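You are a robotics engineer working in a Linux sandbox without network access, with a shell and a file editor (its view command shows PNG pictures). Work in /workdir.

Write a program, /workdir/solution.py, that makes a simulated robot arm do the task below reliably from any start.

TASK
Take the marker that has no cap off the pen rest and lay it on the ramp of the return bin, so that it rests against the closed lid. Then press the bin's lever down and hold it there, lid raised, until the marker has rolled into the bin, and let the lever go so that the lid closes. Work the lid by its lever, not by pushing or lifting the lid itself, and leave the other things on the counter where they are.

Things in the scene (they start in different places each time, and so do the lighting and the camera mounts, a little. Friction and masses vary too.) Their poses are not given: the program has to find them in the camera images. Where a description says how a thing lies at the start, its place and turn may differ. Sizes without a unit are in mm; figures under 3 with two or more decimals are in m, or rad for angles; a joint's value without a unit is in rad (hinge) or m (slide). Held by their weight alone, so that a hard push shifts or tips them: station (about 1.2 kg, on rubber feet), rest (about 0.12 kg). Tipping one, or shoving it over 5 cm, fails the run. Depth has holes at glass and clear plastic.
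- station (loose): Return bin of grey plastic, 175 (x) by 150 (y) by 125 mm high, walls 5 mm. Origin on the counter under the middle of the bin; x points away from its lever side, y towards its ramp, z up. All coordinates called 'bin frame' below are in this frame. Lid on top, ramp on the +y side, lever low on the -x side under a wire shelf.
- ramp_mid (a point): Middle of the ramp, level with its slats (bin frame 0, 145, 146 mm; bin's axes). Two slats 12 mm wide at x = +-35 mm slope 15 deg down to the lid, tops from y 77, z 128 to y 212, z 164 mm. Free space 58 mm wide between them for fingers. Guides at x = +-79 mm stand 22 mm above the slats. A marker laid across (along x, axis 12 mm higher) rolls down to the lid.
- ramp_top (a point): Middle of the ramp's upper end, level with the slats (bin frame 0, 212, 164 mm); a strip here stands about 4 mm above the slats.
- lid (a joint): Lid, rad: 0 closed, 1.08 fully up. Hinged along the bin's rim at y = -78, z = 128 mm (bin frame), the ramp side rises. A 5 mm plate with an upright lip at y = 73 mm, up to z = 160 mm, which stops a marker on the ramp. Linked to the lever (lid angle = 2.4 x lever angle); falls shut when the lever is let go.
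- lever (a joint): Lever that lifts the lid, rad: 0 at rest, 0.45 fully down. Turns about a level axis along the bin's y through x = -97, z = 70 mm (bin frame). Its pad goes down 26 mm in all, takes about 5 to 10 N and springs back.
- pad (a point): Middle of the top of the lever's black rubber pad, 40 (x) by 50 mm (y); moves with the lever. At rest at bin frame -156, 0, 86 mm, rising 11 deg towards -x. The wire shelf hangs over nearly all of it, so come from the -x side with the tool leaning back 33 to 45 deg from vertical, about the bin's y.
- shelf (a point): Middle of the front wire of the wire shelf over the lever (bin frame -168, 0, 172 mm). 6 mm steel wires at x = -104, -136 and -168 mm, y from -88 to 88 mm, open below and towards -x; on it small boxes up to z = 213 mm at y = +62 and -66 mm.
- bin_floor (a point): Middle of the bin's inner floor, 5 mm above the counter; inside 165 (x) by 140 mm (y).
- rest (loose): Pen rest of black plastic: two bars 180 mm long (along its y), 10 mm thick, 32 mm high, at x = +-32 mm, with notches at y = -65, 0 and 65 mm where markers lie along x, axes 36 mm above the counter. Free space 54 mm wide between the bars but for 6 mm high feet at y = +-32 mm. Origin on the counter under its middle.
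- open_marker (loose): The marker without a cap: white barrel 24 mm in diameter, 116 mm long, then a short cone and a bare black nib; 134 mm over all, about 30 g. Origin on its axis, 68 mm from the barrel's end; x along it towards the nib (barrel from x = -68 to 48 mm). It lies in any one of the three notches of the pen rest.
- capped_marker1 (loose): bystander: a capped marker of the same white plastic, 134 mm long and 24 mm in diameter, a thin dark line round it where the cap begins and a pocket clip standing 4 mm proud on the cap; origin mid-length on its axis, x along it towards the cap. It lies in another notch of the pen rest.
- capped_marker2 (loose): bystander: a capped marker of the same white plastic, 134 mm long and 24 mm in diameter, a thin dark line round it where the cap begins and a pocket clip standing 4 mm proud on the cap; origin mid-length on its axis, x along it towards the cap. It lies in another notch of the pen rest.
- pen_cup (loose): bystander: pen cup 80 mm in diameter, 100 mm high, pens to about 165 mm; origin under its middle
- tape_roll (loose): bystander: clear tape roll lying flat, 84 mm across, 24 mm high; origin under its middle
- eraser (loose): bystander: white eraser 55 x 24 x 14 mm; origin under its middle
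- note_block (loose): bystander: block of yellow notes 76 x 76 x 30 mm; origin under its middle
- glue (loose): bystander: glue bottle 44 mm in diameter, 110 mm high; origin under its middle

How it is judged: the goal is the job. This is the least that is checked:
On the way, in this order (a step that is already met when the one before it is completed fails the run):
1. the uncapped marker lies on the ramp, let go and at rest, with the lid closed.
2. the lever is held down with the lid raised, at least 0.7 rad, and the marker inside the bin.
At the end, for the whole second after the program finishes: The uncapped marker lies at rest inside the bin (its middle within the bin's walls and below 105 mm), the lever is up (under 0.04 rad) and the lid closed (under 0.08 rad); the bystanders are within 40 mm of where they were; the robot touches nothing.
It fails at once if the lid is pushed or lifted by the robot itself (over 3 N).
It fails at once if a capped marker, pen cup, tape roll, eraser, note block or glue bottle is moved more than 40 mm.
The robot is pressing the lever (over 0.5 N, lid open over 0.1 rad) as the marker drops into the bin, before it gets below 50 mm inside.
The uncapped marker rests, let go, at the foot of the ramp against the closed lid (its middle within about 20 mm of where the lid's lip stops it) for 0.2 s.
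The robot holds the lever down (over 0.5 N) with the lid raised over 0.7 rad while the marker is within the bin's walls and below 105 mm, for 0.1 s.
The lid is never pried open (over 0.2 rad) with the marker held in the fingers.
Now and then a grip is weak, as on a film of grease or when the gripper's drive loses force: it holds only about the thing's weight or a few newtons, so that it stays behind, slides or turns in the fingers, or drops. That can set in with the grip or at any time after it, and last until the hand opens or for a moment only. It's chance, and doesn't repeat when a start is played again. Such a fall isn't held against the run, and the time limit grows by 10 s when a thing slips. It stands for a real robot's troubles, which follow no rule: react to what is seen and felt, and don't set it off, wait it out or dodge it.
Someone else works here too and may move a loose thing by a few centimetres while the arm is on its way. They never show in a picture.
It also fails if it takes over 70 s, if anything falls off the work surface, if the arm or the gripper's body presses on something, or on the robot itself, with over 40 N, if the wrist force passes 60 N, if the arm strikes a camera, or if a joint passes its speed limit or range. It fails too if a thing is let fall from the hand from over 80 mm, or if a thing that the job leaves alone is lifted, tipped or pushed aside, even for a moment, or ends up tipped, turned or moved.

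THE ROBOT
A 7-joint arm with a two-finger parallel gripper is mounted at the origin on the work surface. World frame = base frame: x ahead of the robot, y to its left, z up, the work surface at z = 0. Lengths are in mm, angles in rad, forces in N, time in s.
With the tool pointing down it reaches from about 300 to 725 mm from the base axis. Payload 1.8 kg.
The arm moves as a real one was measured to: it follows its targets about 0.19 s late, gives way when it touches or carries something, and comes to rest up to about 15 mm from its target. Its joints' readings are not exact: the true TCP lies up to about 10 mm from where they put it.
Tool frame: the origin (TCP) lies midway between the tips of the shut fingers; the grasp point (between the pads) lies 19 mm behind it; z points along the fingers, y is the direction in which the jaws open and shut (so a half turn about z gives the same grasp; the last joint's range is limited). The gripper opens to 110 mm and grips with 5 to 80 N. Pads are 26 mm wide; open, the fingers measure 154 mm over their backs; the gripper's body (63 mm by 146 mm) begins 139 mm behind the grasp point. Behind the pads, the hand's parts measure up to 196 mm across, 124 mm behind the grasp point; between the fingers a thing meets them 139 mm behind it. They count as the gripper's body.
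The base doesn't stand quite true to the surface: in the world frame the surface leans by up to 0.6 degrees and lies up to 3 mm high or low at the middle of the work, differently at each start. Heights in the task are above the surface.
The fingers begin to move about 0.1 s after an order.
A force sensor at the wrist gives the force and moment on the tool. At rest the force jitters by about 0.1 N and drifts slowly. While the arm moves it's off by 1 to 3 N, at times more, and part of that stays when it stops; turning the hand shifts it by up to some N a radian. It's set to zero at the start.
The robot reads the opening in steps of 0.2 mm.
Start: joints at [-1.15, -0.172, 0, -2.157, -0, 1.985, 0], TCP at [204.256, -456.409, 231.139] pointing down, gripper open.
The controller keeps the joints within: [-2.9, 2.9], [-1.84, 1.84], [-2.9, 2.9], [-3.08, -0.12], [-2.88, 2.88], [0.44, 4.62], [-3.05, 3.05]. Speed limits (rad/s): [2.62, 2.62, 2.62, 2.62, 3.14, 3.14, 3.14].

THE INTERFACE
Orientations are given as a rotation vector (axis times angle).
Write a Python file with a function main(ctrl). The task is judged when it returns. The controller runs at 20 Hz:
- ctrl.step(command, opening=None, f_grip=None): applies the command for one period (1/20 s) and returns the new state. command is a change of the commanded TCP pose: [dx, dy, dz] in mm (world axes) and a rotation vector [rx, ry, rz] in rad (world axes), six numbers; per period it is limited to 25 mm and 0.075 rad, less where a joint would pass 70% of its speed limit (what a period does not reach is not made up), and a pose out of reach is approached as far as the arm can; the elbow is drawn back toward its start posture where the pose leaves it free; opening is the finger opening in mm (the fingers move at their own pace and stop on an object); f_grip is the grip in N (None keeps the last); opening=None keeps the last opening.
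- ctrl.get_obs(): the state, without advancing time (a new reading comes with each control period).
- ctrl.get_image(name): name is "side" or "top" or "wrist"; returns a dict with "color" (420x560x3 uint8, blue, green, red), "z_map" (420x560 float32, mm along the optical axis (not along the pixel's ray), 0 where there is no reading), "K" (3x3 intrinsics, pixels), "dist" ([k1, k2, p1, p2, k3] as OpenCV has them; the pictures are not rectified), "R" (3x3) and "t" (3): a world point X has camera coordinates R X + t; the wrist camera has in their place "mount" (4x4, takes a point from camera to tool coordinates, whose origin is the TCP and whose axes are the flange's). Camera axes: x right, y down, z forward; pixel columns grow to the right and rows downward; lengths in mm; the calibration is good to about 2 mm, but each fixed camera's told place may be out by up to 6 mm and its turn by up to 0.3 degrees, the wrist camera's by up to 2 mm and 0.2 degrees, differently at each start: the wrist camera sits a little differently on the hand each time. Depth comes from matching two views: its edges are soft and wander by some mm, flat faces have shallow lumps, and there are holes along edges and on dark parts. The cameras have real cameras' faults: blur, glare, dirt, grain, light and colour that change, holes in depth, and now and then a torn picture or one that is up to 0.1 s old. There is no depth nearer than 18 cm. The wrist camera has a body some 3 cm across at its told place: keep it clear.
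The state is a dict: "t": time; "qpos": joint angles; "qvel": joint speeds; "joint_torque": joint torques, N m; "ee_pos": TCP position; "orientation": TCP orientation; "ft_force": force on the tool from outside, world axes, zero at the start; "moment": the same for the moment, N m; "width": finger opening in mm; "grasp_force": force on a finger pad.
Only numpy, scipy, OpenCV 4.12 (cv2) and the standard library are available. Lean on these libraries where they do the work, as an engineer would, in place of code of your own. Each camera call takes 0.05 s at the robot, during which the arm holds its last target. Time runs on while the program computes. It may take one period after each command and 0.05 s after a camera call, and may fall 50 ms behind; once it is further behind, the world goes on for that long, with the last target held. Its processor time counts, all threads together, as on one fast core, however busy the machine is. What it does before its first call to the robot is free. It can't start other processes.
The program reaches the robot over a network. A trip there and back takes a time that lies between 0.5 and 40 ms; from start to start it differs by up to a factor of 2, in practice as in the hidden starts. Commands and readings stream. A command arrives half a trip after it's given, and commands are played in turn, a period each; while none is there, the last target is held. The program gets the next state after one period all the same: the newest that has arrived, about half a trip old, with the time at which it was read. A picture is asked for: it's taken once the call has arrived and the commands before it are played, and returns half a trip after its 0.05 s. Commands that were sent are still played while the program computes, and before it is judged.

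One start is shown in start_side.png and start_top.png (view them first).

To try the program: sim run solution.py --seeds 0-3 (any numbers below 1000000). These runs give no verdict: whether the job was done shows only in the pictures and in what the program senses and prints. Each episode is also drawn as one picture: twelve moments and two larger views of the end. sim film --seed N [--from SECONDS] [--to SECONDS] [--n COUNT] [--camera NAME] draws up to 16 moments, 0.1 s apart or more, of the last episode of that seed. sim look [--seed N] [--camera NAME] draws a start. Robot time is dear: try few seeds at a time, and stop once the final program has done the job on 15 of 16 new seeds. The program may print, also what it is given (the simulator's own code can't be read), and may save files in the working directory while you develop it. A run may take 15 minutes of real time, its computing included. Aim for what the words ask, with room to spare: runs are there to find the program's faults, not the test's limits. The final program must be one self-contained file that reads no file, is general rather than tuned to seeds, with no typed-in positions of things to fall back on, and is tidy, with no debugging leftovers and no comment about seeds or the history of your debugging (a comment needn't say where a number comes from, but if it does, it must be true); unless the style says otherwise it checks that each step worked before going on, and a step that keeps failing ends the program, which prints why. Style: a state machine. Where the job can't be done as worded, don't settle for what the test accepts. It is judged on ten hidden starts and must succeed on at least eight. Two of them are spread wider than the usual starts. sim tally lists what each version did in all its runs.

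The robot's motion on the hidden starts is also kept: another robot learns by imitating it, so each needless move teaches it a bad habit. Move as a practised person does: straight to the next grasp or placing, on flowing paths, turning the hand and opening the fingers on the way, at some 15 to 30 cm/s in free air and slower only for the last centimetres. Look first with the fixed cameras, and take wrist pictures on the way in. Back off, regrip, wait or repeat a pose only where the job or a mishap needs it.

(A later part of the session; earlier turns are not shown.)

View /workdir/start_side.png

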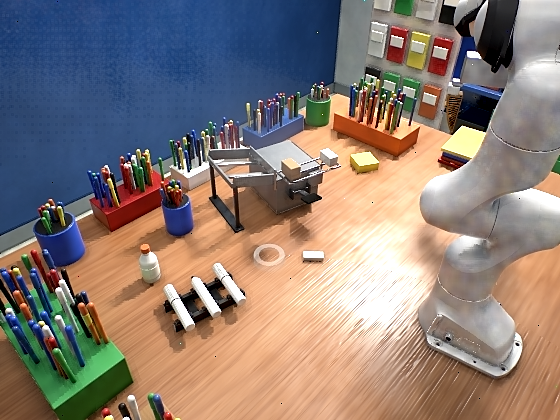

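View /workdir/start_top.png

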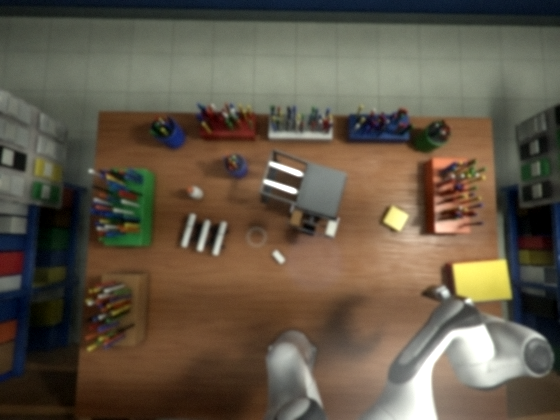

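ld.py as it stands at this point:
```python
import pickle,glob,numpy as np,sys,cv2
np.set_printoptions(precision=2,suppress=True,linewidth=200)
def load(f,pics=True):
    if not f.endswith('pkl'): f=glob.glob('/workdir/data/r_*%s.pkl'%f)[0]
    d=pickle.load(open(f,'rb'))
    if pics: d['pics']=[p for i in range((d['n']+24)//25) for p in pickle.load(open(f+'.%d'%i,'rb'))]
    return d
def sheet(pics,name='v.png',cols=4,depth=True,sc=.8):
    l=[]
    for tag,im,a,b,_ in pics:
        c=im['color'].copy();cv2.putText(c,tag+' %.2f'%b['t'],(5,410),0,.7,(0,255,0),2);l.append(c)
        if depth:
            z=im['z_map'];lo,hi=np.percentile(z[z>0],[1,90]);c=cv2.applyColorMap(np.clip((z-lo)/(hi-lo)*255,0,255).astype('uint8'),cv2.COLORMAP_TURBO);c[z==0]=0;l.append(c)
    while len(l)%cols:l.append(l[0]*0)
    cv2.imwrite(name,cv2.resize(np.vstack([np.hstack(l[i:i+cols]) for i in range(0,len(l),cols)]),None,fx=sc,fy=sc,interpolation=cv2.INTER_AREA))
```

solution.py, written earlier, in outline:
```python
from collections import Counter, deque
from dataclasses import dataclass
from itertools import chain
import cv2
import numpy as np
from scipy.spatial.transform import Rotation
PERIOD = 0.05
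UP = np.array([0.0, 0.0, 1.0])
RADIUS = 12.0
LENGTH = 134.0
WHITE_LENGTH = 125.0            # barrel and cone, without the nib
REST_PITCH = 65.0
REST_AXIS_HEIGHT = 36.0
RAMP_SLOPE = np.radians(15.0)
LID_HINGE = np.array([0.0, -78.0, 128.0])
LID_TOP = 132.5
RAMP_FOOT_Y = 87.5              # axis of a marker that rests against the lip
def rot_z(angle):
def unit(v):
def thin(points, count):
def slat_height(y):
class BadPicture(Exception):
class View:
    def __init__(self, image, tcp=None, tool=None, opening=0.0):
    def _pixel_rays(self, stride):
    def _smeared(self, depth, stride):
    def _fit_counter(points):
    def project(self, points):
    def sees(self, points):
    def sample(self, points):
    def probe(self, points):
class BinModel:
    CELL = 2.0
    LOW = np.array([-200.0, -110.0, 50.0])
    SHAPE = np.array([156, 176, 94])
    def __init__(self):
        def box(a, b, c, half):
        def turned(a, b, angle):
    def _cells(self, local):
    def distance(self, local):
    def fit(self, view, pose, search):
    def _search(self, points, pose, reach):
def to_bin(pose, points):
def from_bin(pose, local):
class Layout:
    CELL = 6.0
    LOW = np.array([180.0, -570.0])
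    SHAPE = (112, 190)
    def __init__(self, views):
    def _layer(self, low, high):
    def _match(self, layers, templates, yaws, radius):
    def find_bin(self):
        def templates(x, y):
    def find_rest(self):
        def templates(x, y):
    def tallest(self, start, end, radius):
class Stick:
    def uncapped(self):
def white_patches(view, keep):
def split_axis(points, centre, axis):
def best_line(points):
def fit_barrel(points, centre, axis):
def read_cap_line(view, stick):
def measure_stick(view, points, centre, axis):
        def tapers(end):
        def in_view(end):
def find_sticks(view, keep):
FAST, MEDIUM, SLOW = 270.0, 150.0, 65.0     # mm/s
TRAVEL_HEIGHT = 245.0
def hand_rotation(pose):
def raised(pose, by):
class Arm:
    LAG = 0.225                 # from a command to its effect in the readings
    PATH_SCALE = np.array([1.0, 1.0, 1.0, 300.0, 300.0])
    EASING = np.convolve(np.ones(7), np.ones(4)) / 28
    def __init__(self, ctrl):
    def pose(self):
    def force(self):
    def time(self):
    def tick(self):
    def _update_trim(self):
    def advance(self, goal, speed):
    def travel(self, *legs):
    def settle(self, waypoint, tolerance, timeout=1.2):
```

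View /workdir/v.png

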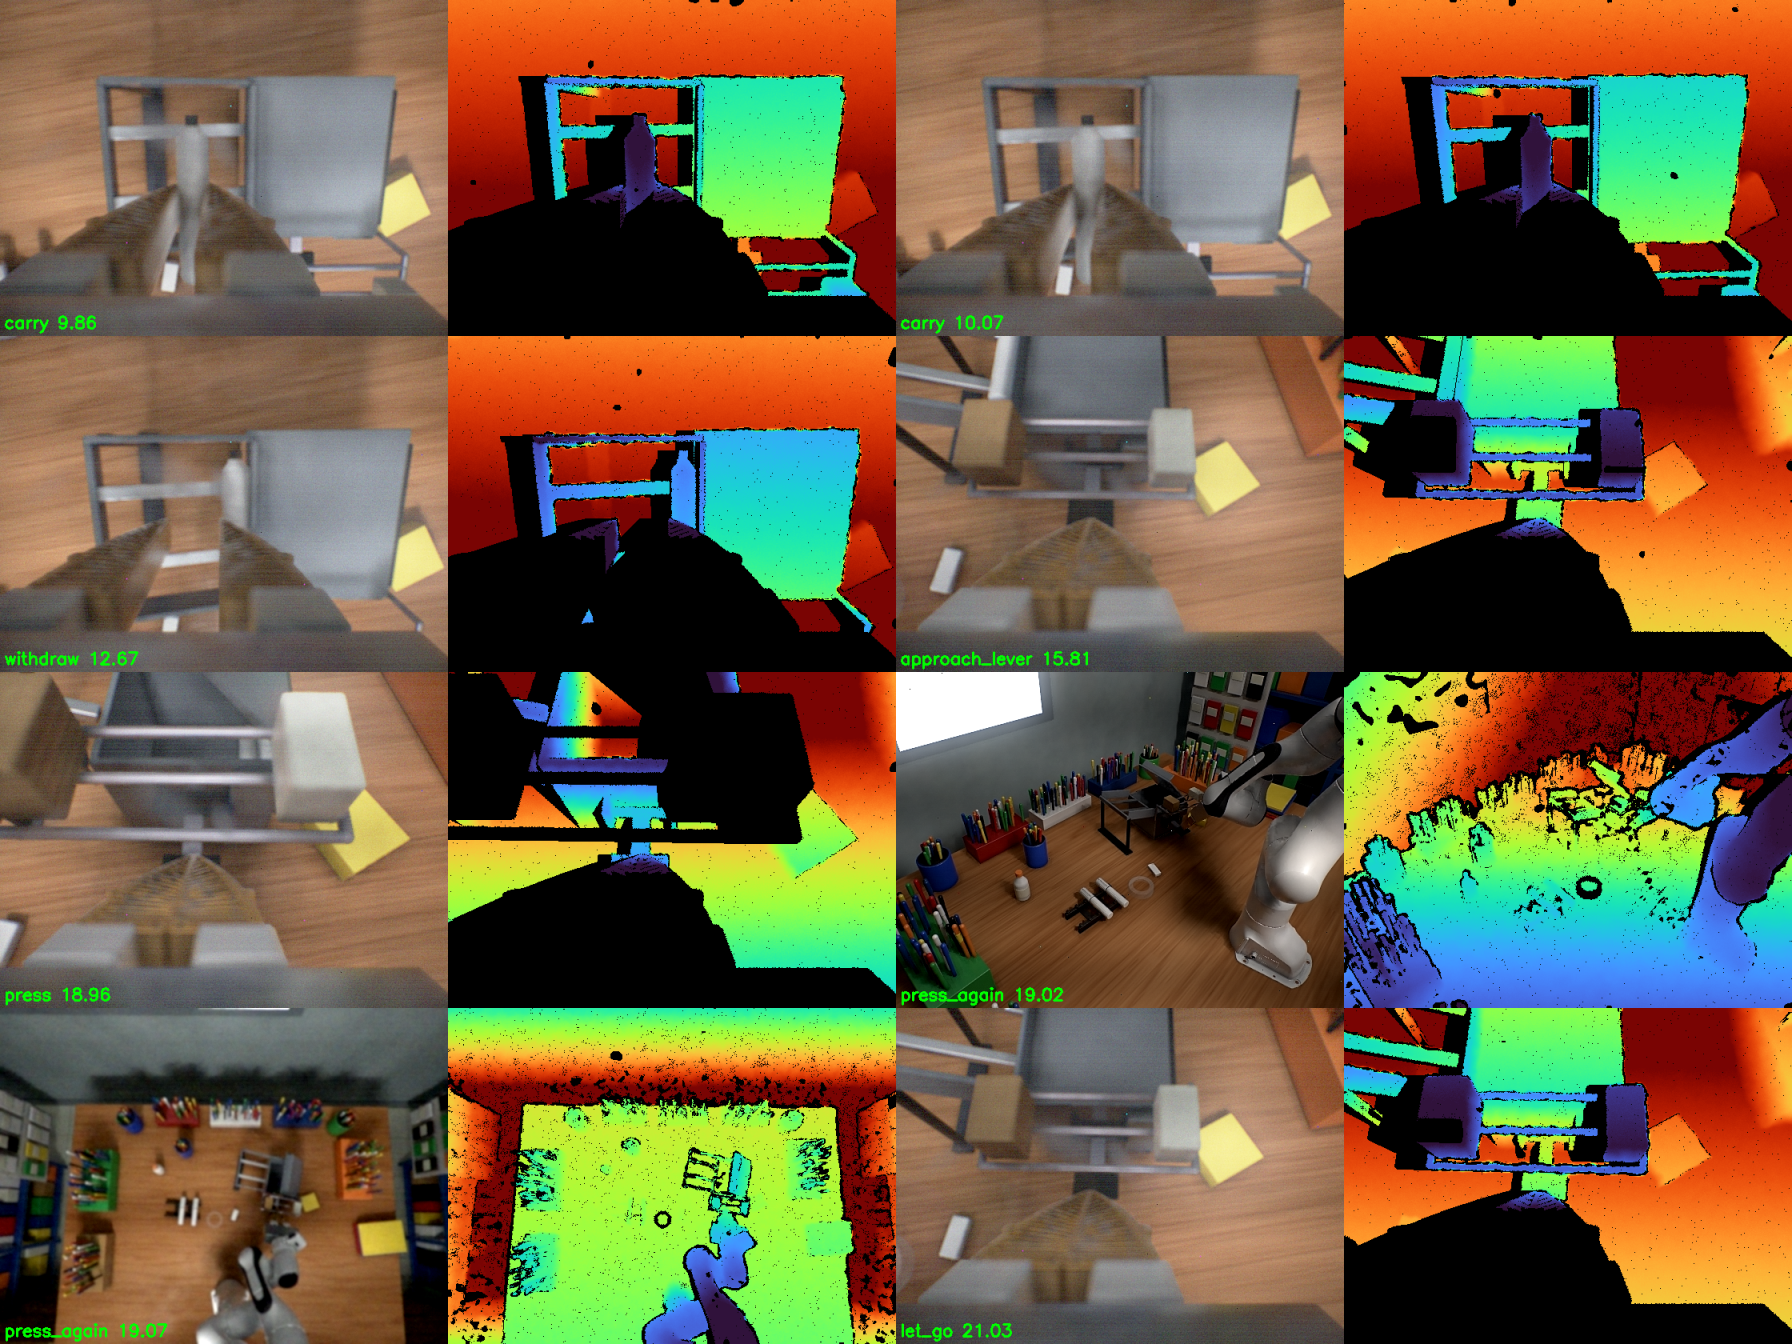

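```bash
cd /workdir; cat > t3.py <<'E'
from ld import *
from solution import *
def wv(im,a,b):
    w=np.clip(1-0.035/(b['t']-a['t']),0,1)
    Ra,Rb=Rotation.from_rotvec(a['orientation']),Rotation.from_rotvec(b['orientation'])
    return View(im,a['ee_pos']+w*(b['ee_pos']-a['ee_pos']),(Rotation.from_rotvec(w*(Rb*Ra.inv()).as_rotvec())*Ra).as_matrix(),b['width'])
if __name__=='__main__':
  P=load(sys.argv[1])['pics'];T=[]
  for tag,im,a,b,_ in [P[i] for i in (2,4,8,12)]+[p for p in P if p[0]=='carry'][:4]:
    v=wv(im,a,b);keep=(v.points[...,2]<70) if tag=='reach' else (abs(v.in_tool[...,1])<16)&(v.in_tool[...,2]<0)
    for s in find_sticks(v,keep):
        if s.centre[2]<8: continue
        al,off=split_axis(s.points,s.centre,s.axis);r=np.linalg.norm(off,axis=1);c=np.zeros((110,600,3),'uint8')
        for g in(-67,-48,0,49,58,67):cv2.line(c,(300+4*g,0),(300+4*g,110),(0,0,120))
        c[np.clip(100-5*r,0,109).astype(int),np.clip(300+4*al,0,599).astype(int)]=255;cv2.putText(c,'%s %.2f nib%d'%(tag,b['t'],s.nib),(200,100),0,.5,(0,255,0));T.append(c)
  while len(T)%3:T.append(T[0]*0)
  cv2.imwrite('v.png',np.vstack([np.hstack(T[i:i+3]) for i in range(0,len(T),3)]))
E
python3 t3.py 224745820
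```

View /workdir/v.png

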